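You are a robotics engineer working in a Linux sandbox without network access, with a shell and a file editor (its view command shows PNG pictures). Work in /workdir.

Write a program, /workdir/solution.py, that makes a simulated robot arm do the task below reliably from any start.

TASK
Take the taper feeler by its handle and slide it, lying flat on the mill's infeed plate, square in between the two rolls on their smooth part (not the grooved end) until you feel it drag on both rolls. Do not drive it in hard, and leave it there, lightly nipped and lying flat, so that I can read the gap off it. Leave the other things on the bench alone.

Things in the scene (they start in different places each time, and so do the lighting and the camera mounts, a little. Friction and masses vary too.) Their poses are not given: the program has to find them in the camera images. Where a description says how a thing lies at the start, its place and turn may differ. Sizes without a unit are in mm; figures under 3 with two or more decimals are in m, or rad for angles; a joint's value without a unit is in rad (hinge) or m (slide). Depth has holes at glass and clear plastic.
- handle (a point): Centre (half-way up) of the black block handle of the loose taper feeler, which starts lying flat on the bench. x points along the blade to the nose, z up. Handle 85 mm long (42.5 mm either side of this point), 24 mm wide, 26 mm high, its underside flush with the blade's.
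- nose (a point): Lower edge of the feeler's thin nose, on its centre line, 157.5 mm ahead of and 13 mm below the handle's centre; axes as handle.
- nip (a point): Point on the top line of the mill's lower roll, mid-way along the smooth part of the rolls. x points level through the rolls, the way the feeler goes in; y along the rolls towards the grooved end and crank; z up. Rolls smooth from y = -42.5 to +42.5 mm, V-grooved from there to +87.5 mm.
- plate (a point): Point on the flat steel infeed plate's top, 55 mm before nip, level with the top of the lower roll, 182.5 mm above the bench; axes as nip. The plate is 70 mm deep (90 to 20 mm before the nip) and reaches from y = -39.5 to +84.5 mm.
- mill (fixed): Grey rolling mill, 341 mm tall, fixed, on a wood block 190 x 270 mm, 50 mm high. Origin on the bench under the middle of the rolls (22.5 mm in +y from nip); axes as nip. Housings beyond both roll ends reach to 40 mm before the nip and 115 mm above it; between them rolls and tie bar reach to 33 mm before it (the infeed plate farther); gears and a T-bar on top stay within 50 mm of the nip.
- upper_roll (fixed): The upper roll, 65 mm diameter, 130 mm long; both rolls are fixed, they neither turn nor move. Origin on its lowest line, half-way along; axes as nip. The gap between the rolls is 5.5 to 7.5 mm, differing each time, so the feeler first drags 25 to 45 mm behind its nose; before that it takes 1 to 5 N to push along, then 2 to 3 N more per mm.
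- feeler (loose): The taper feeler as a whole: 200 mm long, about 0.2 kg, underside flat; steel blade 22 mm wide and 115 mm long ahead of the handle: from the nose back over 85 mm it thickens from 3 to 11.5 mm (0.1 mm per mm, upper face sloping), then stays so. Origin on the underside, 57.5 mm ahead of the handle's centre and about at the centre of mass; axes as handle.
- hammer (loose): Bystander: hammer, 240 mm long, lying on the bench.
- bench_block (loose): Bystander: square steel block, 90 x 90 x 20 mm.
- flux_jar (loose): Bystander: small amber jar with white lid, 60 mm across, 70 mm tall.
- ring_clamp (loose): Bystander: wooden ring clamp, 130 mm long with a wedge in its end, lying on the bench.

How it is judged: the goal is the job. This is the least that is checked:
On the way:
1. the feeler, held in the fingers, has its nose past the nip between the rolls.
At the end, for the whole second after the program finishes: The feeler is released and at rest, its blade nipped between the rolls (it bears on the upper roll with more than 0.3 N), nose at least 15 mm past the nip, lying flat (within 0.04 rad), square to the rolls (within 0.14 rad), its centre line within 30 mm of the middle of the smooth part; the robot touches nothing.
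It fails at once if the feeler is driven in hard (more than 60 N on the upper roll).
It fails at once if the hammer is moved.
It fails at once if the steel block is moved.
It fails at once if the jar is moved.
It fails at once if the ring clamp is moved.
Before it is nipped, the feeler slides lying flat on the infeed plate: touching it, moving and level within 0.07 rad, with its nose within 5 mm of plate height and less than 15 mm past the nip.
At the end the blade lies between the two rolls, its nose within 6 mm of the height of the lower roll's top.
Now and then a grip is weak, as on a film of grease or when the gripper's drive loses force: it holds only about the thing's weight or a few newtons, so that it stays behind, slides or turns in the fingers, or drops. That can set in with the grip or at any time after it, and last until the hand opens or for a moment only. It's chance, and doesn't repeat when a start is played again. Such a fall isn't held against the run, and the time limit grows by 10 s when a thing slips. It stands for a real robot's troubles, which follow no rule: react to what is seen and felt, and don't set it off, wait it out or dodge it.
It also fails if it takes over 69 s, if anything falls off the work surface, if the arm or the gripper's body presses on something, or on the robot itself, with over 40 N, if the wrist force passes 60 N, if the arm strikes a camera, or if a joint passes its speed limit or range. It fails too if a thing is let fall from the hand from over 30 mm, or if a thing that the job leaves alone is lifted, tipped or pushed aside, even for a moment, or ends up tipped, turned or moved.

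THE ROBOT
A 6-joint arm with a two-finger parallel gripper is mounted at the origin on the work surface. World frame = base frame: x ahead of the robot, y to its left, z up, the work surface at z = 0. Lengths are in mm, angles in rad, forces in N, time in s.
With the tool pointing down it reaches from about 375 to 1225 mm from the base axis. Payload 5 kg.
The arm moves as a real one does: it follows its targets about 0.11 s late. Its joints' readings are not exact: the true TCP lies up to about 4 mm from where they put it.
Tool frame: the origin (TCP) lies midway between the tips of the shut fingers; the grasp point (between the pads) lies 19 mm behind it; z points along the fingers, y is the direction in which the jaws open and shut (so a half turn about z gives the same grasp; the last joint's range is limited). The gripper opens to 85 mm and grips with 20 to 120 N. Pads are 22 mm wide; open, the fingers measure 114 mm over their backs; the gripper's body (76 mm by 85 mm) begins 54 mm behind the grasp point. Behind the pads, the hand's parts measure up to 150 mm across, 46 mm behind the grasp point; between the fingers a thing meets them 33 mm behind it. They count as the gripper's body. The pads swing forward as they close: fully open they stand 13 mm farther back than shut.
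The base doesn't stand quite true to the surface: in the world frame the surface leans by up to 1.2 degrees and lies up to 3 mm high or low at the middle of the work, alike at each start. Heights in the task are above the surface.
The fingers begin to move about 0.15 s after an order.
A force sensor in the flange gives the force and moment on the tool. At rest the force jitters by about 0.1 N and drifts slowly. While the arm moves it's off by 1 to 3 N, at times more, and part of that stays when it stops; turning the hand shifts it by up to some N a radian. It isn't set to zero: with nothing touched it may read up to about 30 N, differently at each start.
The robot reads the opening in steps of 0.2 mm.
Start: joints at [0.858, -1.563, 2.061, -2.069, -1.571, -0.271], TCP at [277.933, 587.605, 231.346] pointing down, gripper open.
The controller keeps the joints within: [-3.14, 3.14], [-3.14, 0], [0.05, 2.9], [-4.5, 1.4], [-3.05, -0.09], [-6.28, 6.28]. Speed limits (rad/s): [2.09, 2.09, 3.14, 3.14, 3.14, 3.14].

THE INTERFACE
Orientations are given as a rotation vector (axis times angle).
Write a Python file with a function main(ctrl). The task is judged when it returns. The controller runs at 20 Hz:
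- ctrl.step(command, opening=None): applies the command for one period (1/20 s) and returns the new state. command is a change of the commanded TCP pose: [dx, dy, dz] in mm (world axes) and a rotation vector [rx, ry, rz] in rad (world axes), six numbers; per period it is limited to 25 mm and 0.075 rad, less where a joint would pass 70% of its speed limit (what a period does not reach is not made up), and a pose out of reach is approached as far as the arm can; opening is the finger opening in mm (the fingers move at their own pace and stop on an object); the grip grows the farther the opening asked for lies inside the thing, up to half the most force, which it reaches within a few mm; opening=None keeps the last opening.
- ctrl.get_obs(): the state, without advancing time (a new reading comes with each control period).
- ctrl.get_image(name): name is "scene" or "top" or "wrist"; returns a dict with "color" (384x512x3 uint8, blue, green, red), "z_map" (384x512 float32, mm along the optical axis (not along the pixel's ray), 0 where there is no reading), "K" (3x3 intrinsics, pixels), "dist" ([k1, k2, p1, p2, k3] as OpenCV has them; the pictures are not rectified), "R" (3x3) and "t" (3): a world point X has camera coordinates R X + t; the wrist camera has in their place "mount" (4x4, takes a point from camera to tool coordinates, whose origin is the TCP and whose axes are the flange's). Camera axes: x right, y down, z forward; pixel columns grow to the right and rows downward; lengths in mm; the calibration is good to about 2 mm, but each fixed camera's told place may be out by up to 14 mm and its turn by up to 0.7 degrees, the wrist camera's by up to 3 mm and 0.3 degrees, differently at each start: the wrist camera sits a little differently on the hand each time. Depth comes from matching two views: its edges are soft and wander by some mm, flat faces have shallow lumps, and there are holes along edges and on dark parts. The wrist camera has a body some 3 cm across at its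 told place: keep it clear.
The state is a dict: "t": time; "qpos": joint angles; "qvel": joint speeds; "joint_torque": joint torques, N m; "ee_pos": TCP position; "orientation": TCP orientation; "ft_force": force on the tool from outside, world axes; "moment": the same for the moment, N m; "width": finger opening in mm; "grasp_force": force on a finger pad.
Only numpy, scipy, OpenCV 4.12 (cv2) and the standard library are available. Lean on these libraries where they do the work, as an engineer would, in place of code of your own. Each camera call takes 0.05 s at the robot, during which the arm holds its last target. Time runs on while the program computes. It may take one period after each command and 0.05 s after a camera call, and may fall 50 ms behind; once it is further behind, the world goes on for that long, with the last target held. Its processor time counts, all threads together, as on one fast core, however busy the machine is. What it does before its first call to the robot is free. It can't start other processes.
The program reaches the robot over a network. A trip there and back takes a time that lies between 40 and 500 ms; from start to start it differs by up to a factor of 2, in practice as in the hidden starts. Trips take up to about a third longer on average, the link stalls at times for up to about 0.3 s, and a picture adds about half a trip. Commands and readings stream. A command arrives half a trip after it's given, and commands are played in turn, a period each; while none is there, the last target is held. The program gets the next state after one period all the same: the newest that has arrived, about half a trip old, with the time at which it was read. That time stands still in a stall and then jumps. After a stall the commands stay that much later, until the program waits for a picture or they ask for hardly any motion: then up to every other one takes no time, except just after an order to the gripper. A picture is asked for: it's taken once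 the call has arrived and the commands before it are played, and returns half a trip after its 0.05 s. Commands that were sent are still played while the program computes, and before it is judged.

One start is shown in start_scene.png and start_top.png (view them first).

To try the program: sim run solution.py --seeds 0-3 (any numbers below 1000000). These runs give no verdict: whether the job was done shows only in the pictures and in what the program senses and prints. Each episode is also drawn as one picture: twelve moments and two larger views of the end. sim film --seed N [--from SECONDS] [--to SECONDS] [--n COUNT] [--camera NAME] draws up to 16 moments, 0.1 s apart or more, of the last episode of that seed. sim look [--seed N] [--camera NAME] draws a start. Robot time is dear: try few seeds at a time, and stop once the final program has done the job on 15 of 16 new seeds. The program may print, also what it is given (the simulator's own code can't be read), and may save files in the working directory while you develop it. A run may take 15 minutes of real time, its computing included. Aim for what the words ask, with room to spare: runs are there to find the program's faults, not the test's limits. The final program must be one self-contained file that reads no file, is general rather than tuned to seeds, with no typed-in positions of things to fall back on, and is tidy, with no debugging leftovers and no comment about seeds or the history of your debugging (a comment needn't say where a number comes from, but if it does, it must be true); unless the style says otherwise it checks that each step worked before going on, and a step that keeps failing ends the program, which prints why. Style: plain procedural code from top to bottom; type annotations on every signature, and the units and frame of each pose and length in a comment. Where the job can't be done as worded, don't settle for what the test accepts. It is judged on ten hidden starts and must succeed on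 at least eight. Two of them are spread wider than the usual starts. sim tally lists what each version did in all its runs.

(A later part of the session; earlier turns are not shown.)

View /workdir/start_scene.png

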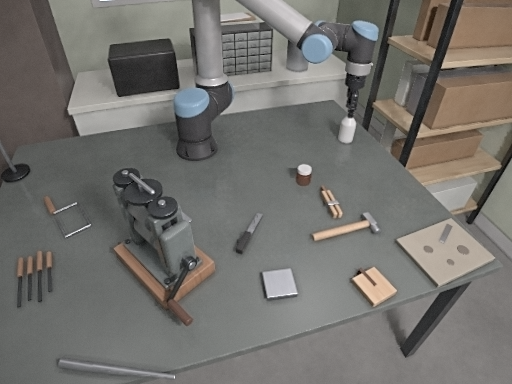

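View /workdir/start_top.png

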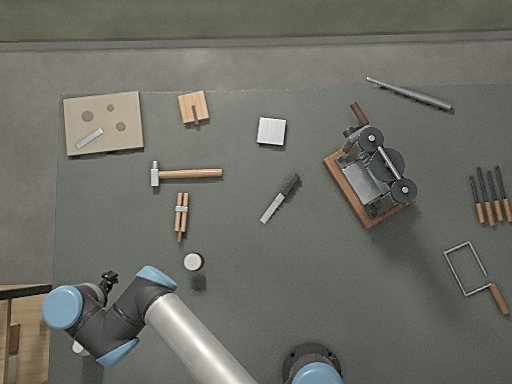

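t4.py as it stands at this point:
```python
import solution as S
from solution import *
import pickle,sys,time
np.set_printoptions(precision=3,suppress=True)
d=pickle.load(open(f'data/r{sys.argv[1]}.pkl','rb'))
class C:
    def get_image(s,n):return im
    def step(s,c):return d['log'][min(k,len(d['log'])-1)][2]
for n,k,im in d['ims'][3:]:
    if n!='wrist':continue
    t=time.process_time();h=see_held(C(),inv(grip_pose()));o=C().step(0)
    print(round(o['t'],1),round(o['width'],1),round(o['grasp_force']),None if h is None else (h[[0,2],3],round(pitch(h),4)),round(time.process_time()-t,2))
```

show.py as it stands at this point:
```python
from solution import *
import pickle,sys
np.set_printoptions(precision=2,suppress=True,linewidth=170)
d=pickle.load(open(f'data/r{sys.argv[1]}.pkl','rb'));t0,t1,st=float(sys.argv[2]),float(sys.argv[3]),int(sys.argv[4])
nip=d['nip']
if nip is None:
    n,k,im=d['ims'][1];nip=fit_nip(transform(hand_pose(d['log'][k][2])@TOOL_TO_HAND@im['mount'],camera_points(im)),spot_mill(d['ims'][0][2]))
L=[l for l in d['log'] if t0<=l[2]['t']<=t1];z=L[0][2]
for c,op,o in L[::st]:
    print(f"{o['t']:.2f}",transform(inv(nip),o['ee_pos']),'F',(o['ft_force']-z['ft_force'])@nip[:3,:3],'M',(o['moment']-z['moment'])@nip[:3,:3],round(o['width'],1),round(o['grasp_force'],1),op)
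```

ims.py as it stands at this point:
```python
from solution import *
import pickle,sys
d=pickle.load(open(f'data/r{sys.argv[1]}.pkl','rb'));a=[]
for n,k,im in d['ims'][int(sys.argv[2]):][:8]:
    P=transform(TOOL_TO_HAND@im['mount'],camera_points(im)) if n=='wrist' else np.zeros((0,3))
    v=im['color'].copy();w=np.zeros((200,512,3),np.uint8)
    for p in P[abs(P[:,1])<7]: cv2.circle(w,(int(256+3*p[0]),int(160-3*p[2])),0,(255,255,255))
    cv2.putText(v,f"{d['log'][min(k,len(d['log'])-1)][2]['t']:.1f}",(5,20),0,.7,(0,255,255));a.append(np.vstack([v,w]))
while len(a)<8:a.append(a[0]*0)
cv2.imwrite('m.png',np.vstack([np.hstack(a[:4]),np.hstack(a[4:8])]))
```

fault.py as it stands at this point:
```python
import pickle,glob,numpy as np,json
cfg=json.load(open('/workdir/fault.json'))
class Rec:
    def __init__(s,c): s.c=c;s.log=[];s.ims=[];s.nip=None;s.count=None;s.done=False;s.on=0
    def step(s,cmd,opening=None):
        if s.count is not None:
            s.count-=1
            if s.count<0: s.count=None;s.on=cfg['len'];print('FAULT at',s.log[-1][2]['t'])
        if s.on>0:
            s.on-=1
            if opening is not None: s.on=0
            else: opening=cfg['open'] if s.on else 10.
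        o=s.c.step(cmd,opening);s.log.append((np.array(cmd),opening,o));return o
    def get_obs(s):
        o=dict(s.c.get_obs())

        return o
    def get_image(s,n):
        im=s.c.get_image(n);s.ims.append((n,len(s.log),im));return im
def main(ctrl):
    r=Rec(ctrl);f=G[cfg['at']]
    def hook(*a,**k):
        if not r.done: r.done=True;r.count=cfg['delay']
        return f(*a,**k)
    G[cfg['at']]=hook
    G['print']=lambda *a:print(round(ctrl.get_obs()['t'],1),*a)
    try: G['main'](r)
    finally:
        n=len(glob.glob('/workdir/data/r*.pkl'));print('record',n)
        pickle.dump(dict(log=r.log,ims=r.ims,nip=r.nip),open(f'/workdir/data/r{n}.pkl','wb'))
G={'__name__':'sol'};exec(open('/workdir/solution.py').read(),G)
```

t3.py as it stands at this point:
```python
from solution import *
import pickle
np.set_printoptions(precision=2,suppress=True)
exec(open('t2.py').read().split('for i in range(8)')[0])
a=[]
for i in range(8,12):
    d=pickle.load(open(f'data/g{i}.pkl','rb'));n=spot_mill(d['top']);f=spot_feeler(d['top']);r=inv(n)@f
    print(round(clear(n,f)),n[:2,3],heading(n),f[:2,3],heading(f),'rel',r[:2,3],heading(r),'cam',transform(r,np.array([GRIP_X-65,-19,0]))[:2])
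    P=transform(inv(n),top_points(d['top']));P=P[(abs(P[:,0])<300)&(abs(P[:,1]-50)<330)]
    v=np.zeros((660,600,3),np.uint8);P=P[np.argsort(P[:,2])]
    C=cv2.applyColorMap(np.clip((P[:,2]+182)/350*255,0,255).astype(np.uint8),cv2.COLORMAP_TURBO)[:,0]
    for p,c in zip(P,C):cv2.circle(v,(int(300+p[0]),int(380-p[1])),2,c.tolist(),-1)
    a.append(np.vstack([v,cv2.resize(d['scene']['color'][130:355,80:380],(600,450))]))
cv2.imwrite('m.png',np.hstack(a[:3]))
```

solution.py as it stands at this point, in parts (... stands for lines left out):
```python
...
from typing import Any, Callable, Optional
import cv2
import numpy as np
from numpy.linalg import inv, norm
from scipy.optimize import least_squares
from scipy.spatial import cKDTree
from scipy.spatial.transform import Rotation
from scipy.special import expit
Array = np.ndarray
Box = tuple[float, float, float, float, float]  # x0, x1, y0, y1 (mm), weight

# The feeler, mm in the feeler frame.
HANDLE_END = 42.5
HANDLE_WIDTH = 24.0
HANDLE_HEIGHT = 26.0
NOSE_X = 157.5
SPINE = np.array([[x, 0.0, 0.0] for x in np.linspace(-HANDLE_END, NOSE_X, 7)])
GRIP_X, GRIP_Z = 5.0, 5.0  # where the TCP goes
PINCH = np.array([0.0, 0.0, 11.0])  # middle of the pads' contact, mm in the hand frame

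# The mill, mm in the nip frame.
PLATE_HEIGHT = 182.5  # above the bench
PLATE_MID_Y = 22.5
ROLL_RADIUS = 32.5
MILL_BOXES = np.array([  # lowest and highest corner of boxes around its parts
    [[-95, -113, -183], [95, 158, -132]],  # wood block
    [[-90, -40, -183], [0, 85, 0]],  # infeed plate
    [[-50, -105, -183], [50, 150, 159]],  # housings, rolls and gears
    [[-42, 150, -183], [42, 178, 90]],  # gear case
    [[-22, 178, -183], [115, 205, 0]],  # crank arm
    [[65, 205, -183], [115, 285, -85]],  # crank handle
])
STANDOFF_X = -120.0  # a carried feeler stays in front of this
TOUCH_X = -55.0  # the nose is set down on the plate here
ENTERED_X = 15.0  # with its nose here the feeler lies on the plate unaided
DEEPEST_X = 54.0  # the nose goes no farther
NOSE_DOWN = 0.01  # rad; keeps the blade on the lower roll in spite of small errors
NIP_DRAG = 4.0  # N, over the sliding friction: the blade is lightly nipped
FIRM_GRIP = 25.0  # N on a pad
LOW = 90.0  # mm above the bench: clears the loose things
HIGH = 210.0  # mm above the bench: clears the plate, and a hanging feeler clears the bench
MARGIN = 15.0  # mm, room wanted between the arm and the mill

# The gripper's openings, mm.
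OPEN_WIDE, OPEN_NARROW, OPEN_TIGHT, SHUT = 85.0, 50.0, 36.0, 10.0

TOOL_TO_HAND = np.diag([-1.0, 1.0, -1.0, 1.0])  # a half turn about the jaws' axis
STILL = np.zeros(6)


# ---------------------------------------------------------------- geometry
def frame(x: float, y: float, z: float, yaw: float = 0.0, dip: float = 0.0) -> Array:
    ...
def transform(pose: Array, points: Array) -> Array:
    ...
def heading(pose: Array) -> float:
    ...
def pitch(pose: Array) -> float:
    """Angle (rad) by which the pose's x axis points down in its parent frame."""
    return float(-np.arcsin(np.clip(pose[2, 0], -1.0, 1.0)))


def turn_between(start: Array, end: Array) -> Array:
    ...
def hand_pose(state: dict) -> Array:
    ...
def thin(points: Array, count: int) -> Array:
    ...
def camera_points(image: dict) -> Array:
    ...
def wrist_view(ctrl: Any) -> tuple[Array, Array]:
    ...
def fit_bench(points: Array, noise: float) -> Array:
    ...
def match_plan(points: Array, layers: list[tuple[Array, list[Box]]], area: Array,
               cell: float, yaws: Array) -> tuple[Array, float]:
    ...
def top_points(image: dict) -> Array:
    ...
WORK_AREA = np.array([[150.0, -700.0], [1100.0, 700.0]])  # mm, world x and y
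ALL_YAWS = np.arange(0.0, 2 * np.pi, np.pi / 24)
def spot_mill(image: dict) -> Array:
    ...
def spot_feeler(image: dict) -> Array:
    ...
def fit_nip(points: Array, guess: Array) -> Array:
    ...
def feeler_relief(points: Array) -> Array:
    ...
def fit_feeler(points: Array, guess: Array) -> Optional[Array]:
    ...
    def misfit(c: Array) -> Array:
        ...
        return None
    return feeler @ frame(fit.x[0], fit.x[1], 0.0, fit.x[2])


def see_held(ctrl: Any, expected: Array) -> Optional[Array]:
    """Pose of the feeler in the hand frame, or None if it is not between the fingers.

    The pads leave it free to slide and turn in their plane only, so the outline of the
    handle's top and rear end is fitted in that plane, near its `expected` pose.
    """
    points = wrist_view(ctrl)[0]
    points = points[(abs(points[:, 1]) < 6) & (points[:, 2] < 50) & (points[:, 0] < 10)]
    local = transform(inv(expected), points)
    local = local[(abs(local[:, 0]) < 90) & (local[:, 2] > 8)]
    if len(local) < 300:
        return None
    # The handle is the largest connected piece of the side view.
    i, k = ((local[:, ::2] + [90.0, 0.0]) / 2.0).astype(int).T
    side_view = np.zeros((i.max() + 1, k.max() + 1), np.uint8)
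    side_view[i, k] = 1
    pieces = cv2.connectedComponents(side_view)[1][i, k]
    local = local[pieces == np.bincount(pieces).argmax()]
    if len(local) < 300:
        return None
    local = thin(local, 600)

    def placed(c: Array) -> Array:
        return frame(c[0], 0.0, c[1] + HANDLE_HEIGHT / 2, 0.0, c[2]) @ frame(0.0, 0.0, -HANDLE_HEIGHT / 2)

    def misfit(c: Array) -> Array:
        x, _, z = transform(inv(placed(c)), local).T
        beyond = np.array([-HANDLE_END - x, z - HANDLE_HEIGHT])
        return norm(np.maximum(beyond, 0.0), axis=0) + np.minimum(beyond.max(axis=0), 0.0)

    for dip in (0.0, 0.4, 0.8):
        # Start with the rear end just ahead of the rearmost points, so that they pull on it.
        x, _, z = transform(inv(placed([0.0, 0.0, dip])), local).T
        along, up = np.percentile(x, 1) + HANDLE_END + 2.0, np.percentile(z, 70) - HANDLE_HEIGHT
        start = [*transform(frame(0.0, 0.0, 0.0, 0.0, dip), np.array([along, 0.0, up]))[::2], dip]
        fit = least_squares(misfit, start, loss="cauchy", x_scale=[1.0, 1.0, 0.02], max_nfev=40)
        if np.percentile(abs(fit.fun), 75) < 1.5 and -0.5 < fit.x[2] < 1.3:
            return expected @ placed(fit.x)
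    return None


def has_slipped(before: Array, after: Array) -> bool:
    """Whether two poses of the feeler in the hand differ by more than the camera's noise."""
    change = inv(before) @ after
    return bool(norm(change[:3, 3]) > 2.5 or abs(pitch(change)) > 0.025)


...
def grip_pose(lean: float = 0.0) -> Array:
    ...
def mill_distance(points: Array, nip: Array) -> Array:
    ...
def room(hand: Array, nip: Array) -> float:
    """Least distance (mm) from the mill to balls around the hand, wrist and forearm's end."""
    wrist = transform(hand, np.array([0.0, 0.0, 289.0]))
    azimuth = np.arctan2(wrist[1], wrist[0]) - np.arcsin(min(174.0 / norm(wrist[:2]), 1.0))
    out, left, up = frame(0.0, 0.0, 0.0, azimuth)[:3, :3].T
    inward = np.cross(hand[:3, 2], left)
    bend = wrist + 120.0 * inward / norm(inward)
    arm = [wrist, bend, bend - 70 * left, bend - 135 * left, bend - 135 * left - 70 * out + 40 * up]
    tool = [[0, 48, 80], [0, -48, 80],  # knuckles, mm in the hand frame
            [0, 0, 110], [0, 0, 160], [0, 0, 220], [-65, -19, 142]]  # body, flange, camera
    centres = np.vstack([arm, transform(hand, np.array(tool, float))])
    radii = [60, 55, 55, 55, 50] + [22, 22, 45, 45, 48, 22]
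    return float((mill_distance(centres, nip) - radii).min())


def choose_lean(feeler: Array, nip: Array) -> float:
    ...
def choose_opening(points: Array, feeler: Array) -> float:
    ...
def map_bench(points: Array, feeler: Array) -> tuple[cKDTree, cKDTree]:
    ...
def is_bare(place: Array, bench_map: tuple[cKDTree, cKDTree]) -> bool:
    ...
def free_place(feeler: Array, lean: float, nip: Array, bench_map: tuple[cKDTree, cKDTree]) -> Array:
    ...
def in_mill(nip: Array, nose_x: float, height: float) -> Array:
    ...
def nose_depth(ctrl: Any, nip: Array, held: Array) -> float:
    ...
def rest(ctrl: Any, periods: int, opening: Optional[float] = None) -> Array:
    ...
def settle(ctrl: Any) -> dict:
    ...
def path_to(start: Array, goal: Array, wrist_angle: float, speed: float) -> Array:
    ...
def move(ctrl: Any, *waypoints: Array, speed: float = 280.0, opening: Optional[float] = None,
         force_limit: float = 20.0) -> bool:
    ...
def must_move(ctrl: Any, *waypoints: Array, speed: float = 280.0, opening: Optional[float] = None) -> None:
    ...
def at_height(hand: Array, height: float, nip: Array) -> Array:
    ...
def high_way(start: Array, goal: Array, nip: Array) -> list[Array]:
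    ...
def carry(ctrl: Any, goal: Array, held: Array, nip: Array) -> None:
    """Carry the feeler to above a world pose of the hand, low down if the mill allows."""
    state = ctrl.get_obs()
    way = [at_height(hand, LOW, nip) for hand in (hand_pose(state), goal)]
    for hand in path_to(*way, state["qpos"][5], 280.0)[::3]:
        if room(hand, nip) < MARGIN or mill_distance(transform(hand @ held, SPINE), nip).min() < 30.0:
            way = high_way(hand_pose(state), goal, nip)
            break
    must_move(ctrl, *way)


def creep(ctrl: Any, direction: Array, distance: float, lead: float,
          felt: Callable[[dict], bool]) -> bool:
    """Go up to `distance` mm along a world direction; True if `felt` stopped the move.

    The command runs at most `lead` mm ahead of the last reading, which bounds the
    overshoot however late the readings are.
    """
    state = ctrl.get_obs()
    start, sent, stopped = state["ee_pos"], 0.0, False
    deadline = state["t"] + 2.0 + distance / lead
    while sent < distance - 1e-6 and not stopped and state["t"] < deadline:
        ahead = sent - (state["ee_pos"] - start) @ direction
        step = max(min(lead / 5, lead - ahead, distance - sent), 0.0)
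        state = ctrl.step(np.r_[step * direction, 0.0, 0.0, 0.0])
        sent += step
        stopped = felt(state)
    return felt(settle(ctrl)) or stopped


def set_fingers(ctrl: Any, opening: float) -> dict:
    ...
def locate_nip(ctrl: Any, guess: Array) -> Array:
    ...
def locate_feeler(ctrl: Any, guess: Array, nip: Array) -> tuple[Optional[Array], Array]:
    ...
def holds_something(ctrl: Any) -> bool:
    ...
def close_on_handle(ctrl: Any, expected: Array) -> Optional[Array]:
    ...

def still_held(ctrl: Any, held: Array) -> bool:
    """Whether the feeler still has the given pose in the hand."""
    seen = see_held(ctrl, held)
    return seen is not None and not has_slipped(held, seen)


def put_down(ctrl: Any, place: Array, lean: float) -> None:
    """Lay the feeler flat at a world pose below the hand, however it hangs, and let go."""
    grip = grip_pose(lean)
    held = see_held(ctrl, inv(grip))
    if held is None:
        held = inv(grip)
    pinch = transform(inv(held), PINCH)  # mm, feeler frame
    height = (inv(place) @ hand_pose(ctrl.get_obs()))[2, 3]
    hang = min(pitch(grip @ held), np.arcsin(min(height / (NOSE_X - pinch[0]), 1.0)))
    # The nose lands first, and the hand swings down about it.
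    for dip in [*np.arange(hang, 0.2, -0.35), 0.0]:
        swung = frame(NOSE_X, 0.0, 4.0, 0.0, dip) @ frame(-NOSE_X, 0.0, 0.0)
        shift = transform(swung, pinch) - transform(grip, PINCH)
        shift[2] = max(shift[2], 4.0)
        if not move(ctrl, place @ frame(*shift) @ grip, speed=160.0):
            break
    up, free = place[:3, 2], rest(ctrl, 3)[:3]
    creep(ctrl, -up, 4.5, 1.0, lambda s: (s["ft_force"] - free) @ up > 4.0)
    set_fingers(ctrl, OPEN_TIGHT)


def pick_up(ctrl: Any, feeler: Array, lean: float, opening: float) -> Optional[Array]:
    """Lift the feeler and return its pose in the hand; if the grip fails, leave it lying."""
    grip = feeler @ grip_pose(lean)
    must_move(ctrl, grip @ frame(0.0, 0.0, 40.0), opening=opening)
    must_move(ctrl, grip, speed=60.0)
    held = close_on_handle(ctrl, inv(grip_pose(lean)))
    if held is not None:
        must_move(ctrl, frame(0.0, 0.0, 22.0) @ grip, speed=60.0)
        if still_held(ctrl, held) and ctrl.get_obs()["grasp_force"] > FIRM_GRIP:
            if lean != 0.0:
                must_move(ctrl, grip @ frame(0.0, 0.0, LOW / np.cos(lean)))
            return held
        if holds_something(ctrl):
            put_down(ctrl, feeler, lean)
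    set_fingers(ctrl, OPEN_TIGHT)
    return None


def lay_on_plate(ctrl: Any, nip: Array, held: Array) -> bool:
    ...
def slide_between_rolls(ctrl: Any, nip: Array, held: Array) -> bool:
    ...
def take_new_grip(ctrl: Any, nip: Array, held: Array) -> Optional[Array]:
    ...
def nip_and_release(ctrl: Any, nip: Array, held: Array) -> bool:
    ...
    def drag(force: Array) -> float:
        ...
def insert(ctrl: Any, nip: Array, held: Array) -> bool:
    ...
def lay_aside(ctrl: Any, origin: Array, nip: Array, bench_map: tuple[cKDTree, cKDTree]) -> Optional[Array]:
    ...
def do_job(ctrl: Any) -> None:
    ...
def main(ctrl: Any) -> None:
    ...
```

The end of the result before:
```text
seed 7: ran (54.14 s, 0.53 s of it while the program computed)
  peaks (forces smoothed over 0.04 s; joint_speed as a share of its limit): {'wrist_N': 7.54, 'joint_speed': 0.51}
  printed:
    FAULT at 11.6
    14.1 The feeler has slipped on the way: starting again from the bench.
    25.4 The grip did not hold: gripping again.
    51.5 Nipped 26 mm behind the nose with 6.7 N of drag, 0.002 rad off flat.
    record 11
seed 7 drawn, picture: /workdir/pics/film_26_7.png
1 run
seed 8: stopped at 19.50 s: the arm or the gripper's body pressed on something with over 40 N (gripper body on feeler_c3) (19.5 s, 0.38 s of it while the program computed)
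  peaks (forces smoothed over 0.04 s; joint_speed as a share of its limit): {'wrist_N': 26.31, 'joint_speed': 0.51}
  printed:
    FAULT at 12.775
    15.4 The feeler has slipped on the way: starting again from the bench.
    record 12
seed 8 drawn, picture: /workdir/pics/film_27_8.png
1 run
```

```bash
cd /workdir; python3 t4.py 11|head -12; python3 t4.py 12; python3 show.py 12 12.5 20 4 | cut -c1-110; python3 ims.py 12 3; sim film --seed 8 --from 12.8 --to 19.5 --n 12 --camera scene
```

View /workdir/m.png

View /workdir/pics/part_3_8.png

```text
9.7 22.6 60 (array([-5.654, -5.874]), -0.0004) 0.18
10.9 22.6 59 (array([-5.496, -5.95 ]), 0.0026) 0.28
14.1 24.0 0 None 0.24
14.4 24.0 0 None 0.21
21.4 85.0 0 None 0.22
28.1 85.0 0 None 0.24
31.5 22.6 62 (array([-6.349, -6.325]), 0.0014) 0.27
32.7 22.6 61 (array([-6.247, -6.301]), 0.0011) 0.29
35.4 22.6 61 (array([-6.201, -6.244]), 0.0017) 0.27
37.6 22.6 61 (array([-6.313, -6.287]), 0.002) 0.3
40.5 22.6 61 (array([-6.086, -6.34 ]), -0.0087) 0.3
46.5 22.6 61 (array([-6.2  , -6.314]), -0.0028) 0.32
10.2 22.6 60 (array([-4.099, -6.109]), 0.0015) 0.2
11.5 22.6 59 (array([-4.312, -6.056]), 0.0006) 0.33
15.4 24.0 5 (array([15.31 , 30.559]), -0.1693) 0.4
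18.6 24.0 5 (array([15.26 , 30.479]), -0.1688) 0.38
12.53 [-200.28   92.15  -10.3 ] F [0. 0. 0.] M [0. 0. 0.] 22.6 59.4 None
12.72 [-200.33   92.08   25.44] F [ 0.94 -0.21  0.77] M [-0. -0. -0.] 22.6 59.4 None
12.93 [-200.97   91.22   32.41] F [ 0.47  0.55 -1.03] M [ 0.03 -0.02  0.01] 22.6 59.4 23.9
13.12 [-204.18   87.12   32.44] F [ 1.42  1.38 -0.92] M [ 0.02 -0.03  0.02] 22.6 59.4 23.9
13.32 [-210.36   79.35   32.5 ] F [0.89 1.46 0.35] M [ 0.19 -0.06  0.01] 24.0 3.7 23.9
13.53 [-219.09   68.33   32.41] F [ 4.94 -0.77 -0.12] M [-0.2  -0.03  0.02] 24.0 4.9 23.9
13.72 [-229.41   55.36   32.48] F [ 2.91 -1.74 -1.05] M [-0.01 -0.09  0.02] 24.0 4.9 23.9
13.93 [-240.46   41.44   32.48] F [ 3.71 -0.98  0.29] M [-0.03 -0.12  0.03] 24.0 4.9 23.9
14.12 [-251.18   27.94   32.48] F [ 4.53 -2.63 -0.16] M [-0.08 -0.12  0.02] 24.0 4.9 23.9
14.32 [-260.57   16.12   32.47] F [ 5.29 -2.36  0.41] M [-0.15 -0.1   0.01] 24.0 4.9 23.9
14.53 [-267.76    7.06   32.46] F [ 5.19 -3.65 -0.63] M [-0.17 -0.08 -0.01] 24.0 4.9 23.9
14.72 [-272.07    1.62   32.45] F [ 5.77 -4.57 -1.04] M [-0.2  -0.07 -0.01] 24.0 4.9 23.9
14.93 [-273.28    0.1    32.44] F [ 5.17 -4.69 -0.74] M [-0.18 -0.08 -0.02] 24.0 4.9 23.9
15.49 [-273.32    0.03   32.45] F [ 5.18 -4.83 -0.55] M [-0.18 -0.09 -0.02] 24.0 4.9 23.9
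15.69 [-273.32    0.03   32.45] F [ 5.34 -4.83 -0.85] M [-0.17 -0.09 -0.02] 24.0 4.9 23.9
15.89 [-273.33    0.03   32.48] F [ 4.98 -4.59 -0.45] M [-0.18 -0.09 -0.01] 24.0 4.9 23.9
16.09 [-272.84    0.63   32.5 ] F [ 5.05 -5.51 -0.83] M [-0.2  -0.06 -0.02] 24.0 4.9 23.9
16.29 [-269.69    4.63   32.51] F [ 4.31 -5.46 -0.6 ] M [-0.19 -0.07 -0.03] 24.0 4.9 23.9
16.49 [-263.45   12.47   32.52] F [ 3.71 -3.84 -0.56] M [-0.16 -0.1  -0.01] 24.0 4.9 23.9
16.69 [-254.75   23.45   32.53] F [ 4.12 -3.64  0.36] M [-0.1  -0.12 -0.  ] 24.0 4.9 23.9
16.89 [-244.37   36.53   32.54] F [ 3.43 -1.31 -0.26] M [-0.03 -0.12  0.01] 24.0 4.9 23.9
17.09 [-233.27   50.5    32.54] F [ 2.5  -1.22  1.4 ] M [ 0.03 -0.1   0.03] 24.0 4.9 23.9
17.29 [-222.5    64.06   32.54] F [ 3.43 -0.43 -0.39] M [ 0.09 -0.08  0.01] 24.0 4.9 23.9
17.49 [-213.06   75.95   32.52] F [ 2.78 -1.22 -0.77] M [ 0.13 -0.07  0.02] 24.0 4.9 23.9
17.69 [-205.84   85.04   32.51] F [0.56 0.26 0.09] M [ 0.14 -0.02  0.02] 24.0 4.9 23.9
17.89 [-201.5    90.51   32.5 ] F [-0.52 -0.6  -0.72] M [ 0.15 -0.01  0.  ] 24.0 4.9 23.9
18.09 [-200.28   92.04   32.5 ] F [ 0.17  0.06 -0.43] M [0.12 0.01 0.01] 24.0 4.9 23.9
18.65 [-200.25   92.1    32.5 ] F [ 0.34  0.01 -0.54] M [0.11 0.02 0.01] 24.0 4.9 23.9
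18.85 [-200.24   92.1    32.49] F [ 0.1  -0.04 -0.38] M [0.12 0.03 0.  ] 24.0 4.9 23.9
19.05 [-199.95   91.61   26.4 ] F [-0.16 -0.26  1.22] M [0.13 0.03 0.01] 24.0 4.9 23.9
19.25 [-199.2    88.98    1.43] F [-0.44  0.18  0.59] M [0.13 0.02 0.  ] 24.0 4.9 23.9
picture: /workdir/pics/part_3_8.png
```

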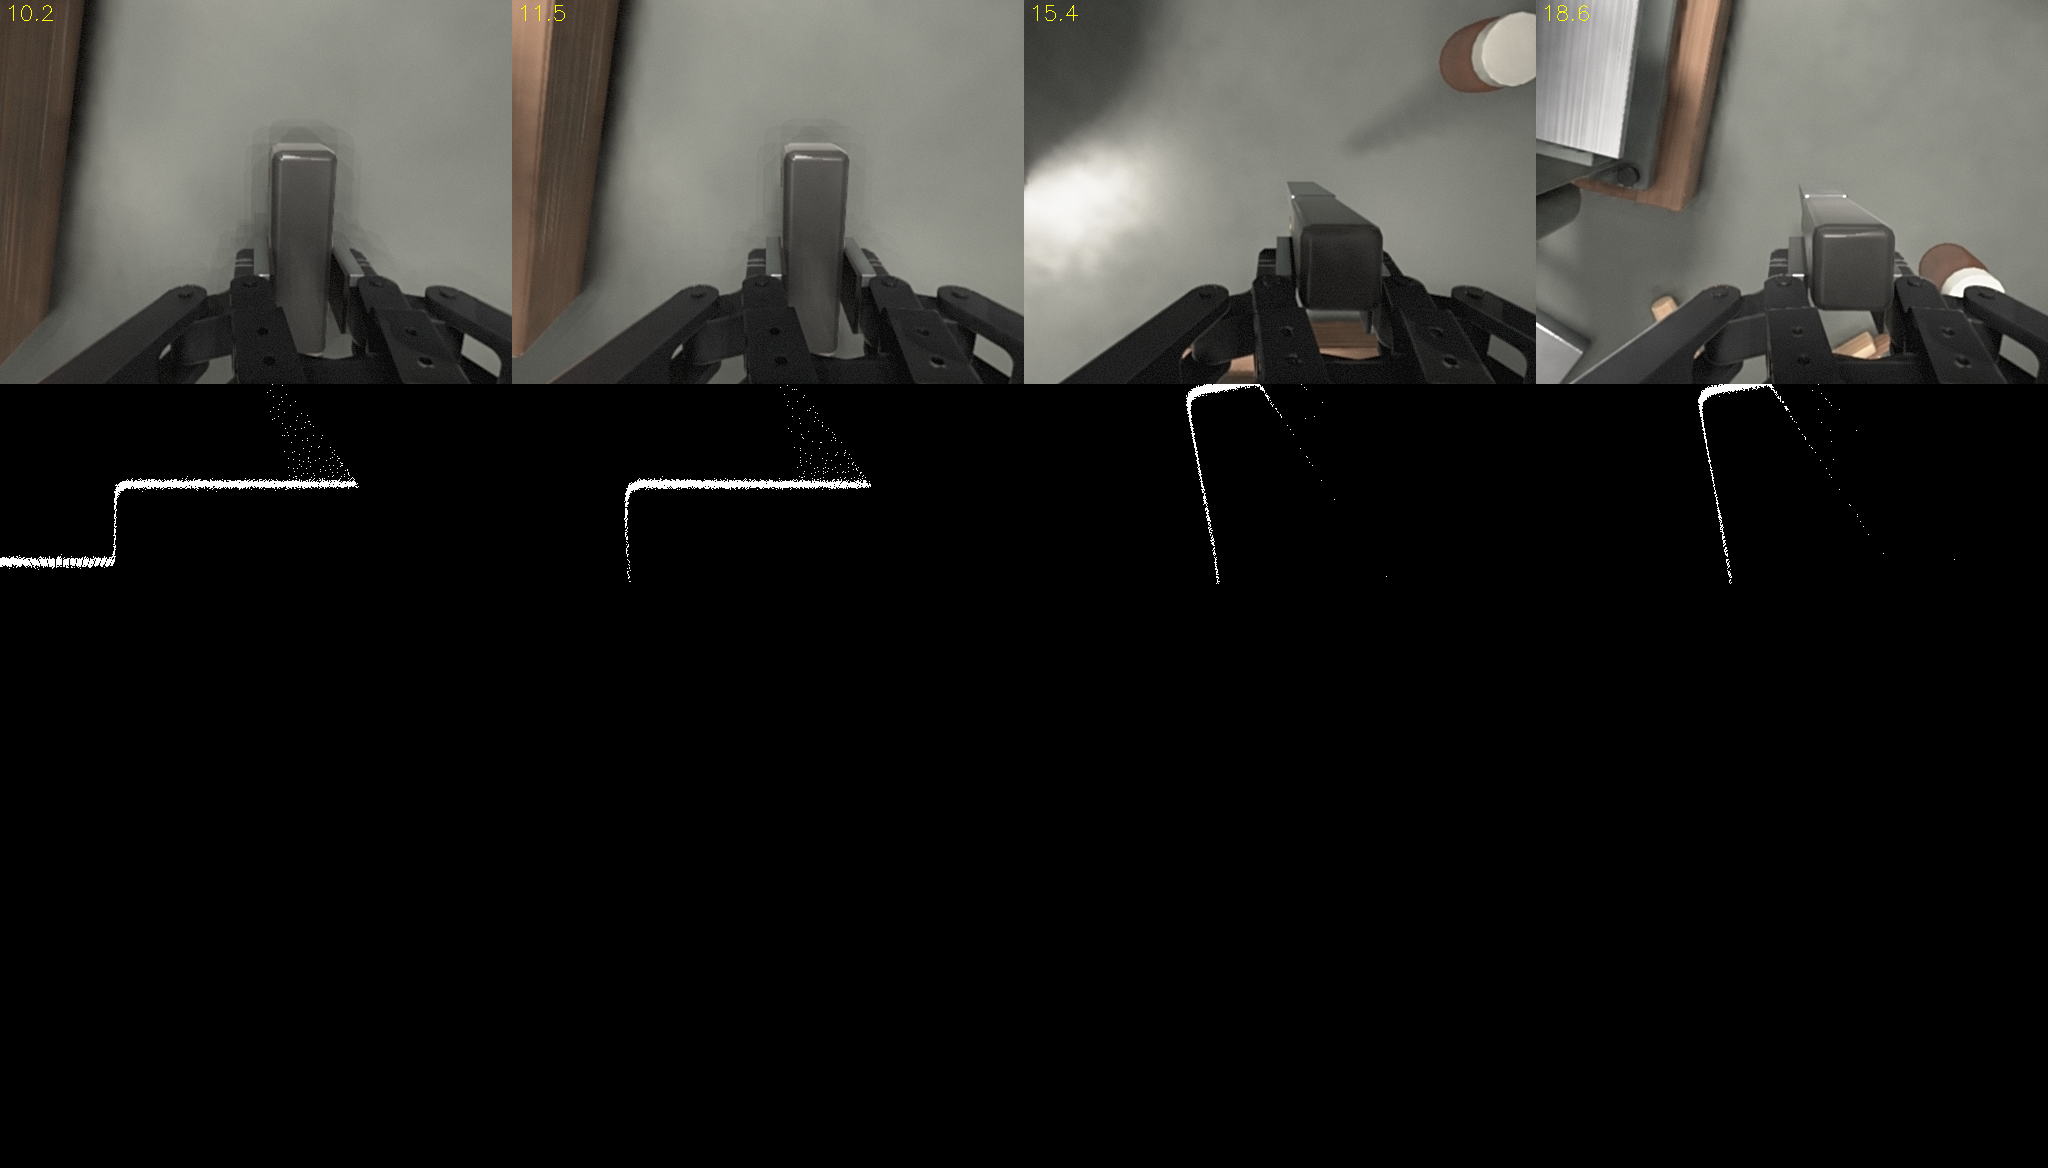

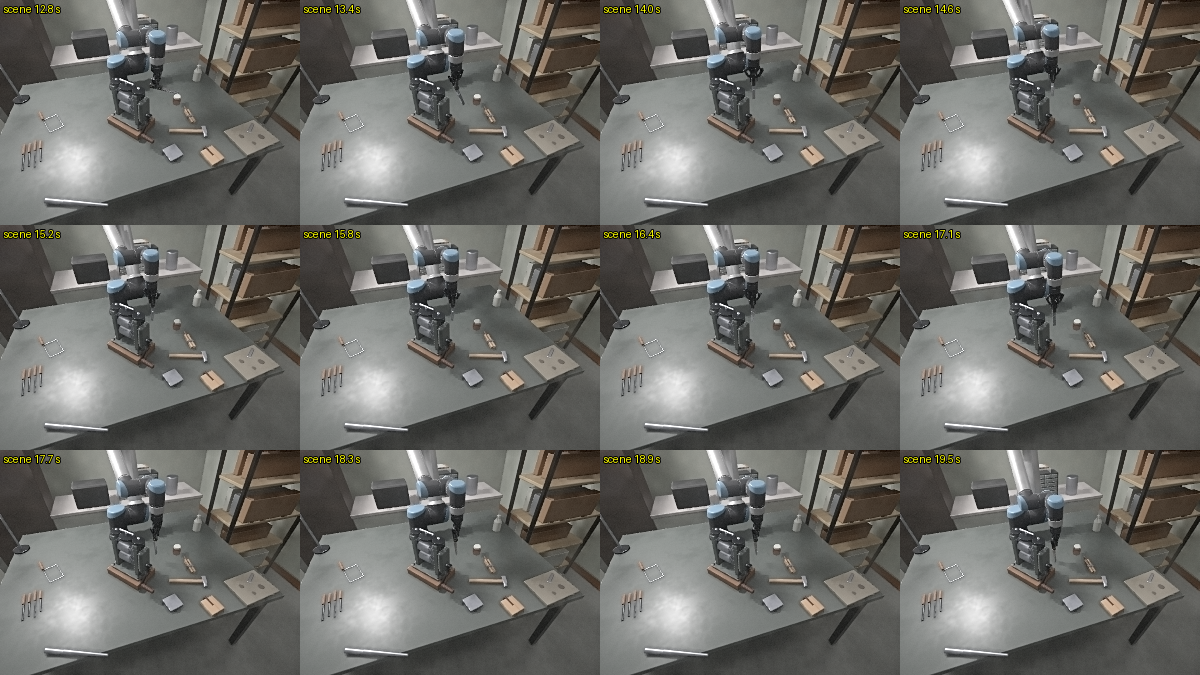

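```bash
cd /workdir; python3 show.py 11 23 26 1 | cut -c1-110 | awk '{print $1,$(NF-2),$(NF-1),$NF}' | tail -32; python3 - <<'E'
s=open('solution.py').read()
def between(a,b,new):
    global s
    i=s.index(a);j=s.index(b,i);s=s[:i]+new+s[j:]
def rep(a,b):
    global s
    assert a in s,a
    s=s.replace(a,b)
rep("""so the outline of the
    handle's top and rear end is fitted in that plane, near its `expected` pose.""","""so the handle's
    outline is fitted in that plane, starting from its `expected` pose.""")
rep("""    points = points[(abs(points[:, 1]) < 6) & (points[:, 2] < 50) & (points[:, 0] < 10)]
    local = transform(inv(expected), points)
""","""    x, y, z = (points - CAMERA).T
    local = transform(inv(expected), points[(abs(points[:, 1]) < 6) & (x < -0.62 * z)])  # short of the palm
""")
rep("x, y, z = (points - CAMERA).T","x, _, z = (points - CAMERA).T")
rep("[-65, -19, 142]]  # body, flange, camera","CAMERA]  # body, flange, camera")
between("PINCH = np","\n","")
rep("# The gripper's openings, mm.\n","""# The gripper: points in mm in the hand frame, and openings in mm.
PINCH = np.array([0.0, 0.0, 11.0])  # middle of the pads' contact with the handle
CAMERA = np.array([-65.0, -19.0, 142.0])
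""")
rep("# where the TCP goes\n\n\n","# where the TCP goes\n\n")
rep("[-HANDLE_END - x, z - HANDLE_HEIGHT])","[-HANDLE_END - x, abs(z - HANDLE_HEIGHT / 2) - HANDLE_HEIGHT / 2])")
between("    for dip in (0.0, 0.4, 0.8)","def has_slipped",'''    for dip in (0.0, 0.4, 0.8, 1.2, 1.5, 1.8):
        # Start with the rear end just ahead of the rearmost points, so that they pull on it.
        x, _, z = transform(inv(placed([0.0, 0.0, dip])), local).T
        along, up = np.percentile(x, 1) + HANDLE_END + 2.0, np.percentile(z, 95) - HANDLE_HEIGHT
        start = [*transform(frame(0.0, 0.0, 0.0, 0.0, dip), np.array([along, 0.0, up]))[::2], dip]
        fit = least_squares(misfit, start, loss="cauchy", x_scale=[1.0, 1.0, 0.02], max_nfev=40)
        held = expected @ placed(fit.x)
        x, _, z = transform(inv(held), PINCH)
        if np.percentile(abs(fit.fun), 75) < 1.5 and abs(x) < HANDLE_END + 10.0 and -3.0 < z < 40.0:
            return held
    return None


''')
between("def put_down","def pick_up",'''def put_down(ctrl: Any, place: Array, lean: float) -> None:
    """Lay the feeler flat at a world pose below the hand, however it hangs, and let go."""
    grip = grip_pose(lean)
    held = see_held(ctrl, inv(grip))
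    hang = np.pi / 2 if held is None else sagging(grip @ held)
    pinch = transform(grip if held is None else inv(held), PINCH)  # mm, feeler frame
    height = transform(inv(place) @ hand_pose(ctrl.get_obs()), PINCH)[2]
    hang = min(hang, np.arcsin(min(height / (NOSE_X - pinch[0]), 1.0)))
    # The nose lands first, and the hand swings back and down about it.
    way = []
    for dip in [*np.arange(hang, 0.2, -0.3), 0.0]:
        swung = frame(NOSE_X, 0.0, 4.0, 0.0, dip) @ frame(-NOSE_X, 0.0, 0.0)
        x, _, z = transform(swung, pinch) - transform(grip, PINCH)
        way.append(place @ frame(x, 0.0, max(z, 4.0)) @ grip)
    must_move(ctrl, *way, speed=160.0)
    up, free = place[:3, 2], rest(ctrl, 3)[:3]
    creep(ctrl, -up, 4.5, 1.0, lambda s: (s["ft_force"] - free) @ up > 4.0)
    set_fingers(ctrl, OPEN_TIGHT)


'''.replace("sagging","pitch"))
rep("-np.arcsin(np.clip(pose[2, 0], -1.0, 1.0))","np.arctan2(-pose[2, 0], pose[2, 2])")
between('    state = ctrl.get_obs()\n    way = [at_height','def creep','''    state = ctrl.get_obs()
    for height in (LOW, LOW + 30.0):
        way = [at_height(hand, height, nip) for hand in (hand_pose(state), goal)]
        if all(room(hand, nip) > MARGIN and mill_distance(transform(hand @ held, SPINE), nip).min() > 20.0
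               for hand in path_to(*way, state["qpos"][5], 280.0)[::2]):
            break
    else:
        way = high_way(hand_pose(state), goal, nip)
    must_move(ctrl, *way)


''')
open('solution.py','w').write(s)
s=open('fault.py').read()
rep("        if s.on>0:","        if s.on>0 and cfg['len']>99 and len(s.log)>9 and all(l[2]['grasp_force']<.05 for l in s.log[-4:]): s.on=1\n        if s.on>0:")
open('fault.py','w').write(s)
E
for r in 12 5 6 10; do python3 t4.py $r | head -7;done; python3 - <<'E'
from solution import *
import pickle
for i in range(12):
    d=pickle.load(open(f'data/g{i}.pkl','rb'));n=spot_mill(d['top']);f=spot_feeler(d['top']);held=inv(grip_pose());o=[]
    for h in (90,120):
        way=[at_height(x,h,n) for x in (f@grip_pose(),in_mill(n,STANDOFF_X,0)@grip_pose())];P=path_to(*way,-2,280)
        o+=[round(min(room(x,n) for x in P)),round(min(mill_distance(transform(x@held,SPINE),n).min() for x in P))]
    print(i,o,is_bare(n@frame(STANDOFF_X-NOSE_X,0,-PLATE_HEIGHT),map_bench(top_points(d['top']),f)))
E
```

```text
24.41 50.0 0.0 None
24.46 50.0 0.0 None
24.51 50.0 0.0 None
24.56 50.0 0.0 None
24.61 45.3 0.0 None
24.66 38.0 0.0 None
24.71 30.4 0.0 None
24.76 23.1 0.0 None
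24.81 15.5 0.0 None
24.86 10.2 0.0 None
24.91 10.0 0.0 36.0
24.96 10.0 0.0 None
25.01 10.0 0.0 None
25.06 10.0 0.0 None
25.11 10.0 0.0 None
25.16 10.0 0.0 None
25.21 14.7 0.0 None
25.26 22.0 0.0 None
25.31 29.5 0.0 None
25.36 35.5 0.0 None
25.41 36.0 0.0 None
25.46 36.0 0.0 None
25.51 36.0 0.0 None
25.56 36.0 0.0 None
25.61 36.0 0.0 None
25.66 36.0 0.0 None
25.71 36.0 0.0 None
25.76 36.0 0.0 None
25.81 36.0 0.0 None
25.86 36.0 0.0 None
25.91 36.0 0.0 None
25.96 36.0 0.0 None
10.2 22.6 60 (array([-4.105, -6.116]), 0.0019) 0.17
11.5 22.6 59 (array([-4.318, -6.063]), 0.0009) 0.3
15.4 24.0 5 (array([-23.964,   8.443]), 1.4024) 0.48
18.6 24.0 5 (array([-24.037,   8.418]), 1.4037) 0.46
10.4 23.8 11 (array([-4.224, -7.   ]), -0.0066) 0.16
10.7 23.8 11 (array([-4.298, -7.06 ]), -0.0016) 0.24
17.8 85.0 0 None 0.18
21.2 22.9 59 (array([-4.186, -7.2  ]), -0.003) 0.23
21.5 22.9 59 (array([-4.494, -7.215]), -0.0015) 0.24
28.4 85.0 0 None 0.19
31.8 22.9 59 (array([-3.859, -7.243]), -0.0002) 0.24
11.7 22.9 61 (array([ 17.461, -24.489]), 0.7783) 0.28
12.9 22.9 60 (array([ 17.565, -24.556]), 0.7762) 0.36
17.0 22.9 61 (array([ 17.896, -24.223]), 0.7688) 0.4
24.1 85.0 0 None 0.26
27.6 22.9 59 (array([-4.993, -6.059]), 0.0001) 0.43
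28.9 22.9 59 (array([-4.892, -6.141]), 0.0015) 0.35
34.4 22.9 59 (array([-4.922, -6.052]), 0.0018) 0.34
9.7 22.6 60 (array([-5.911, -5.942]), -0.0047) 0.2
10.9 22.6 59 (array([-5.95 , -5.949]), 0.0012) 0.27
14.4 24.0 0 None 0.22
16.6 24.0 0 None 0.24
23.5 85.0 0 None 0.26
30.2 85.0 0 None 0.25
37.8 85.0 0 None 0.21
0 [56, 30, 70, 30] True
1 [138, 30, 144, 30] True
2 [110, 30, 120, 30] True
3 [122, 30, 124, 30] True
4 [56, 28, 74, 28] True
5 [89, 30, 100, 30] False
6 [67, 28, 80, 28] True
7 [45, 25, 49, 25] False
8 [-12, 14, -5, 14] True
9 [31, 25, 36, 25] True
10 [44, 19, 48, 19] True
11 [48, 26, 64, 26] False
```

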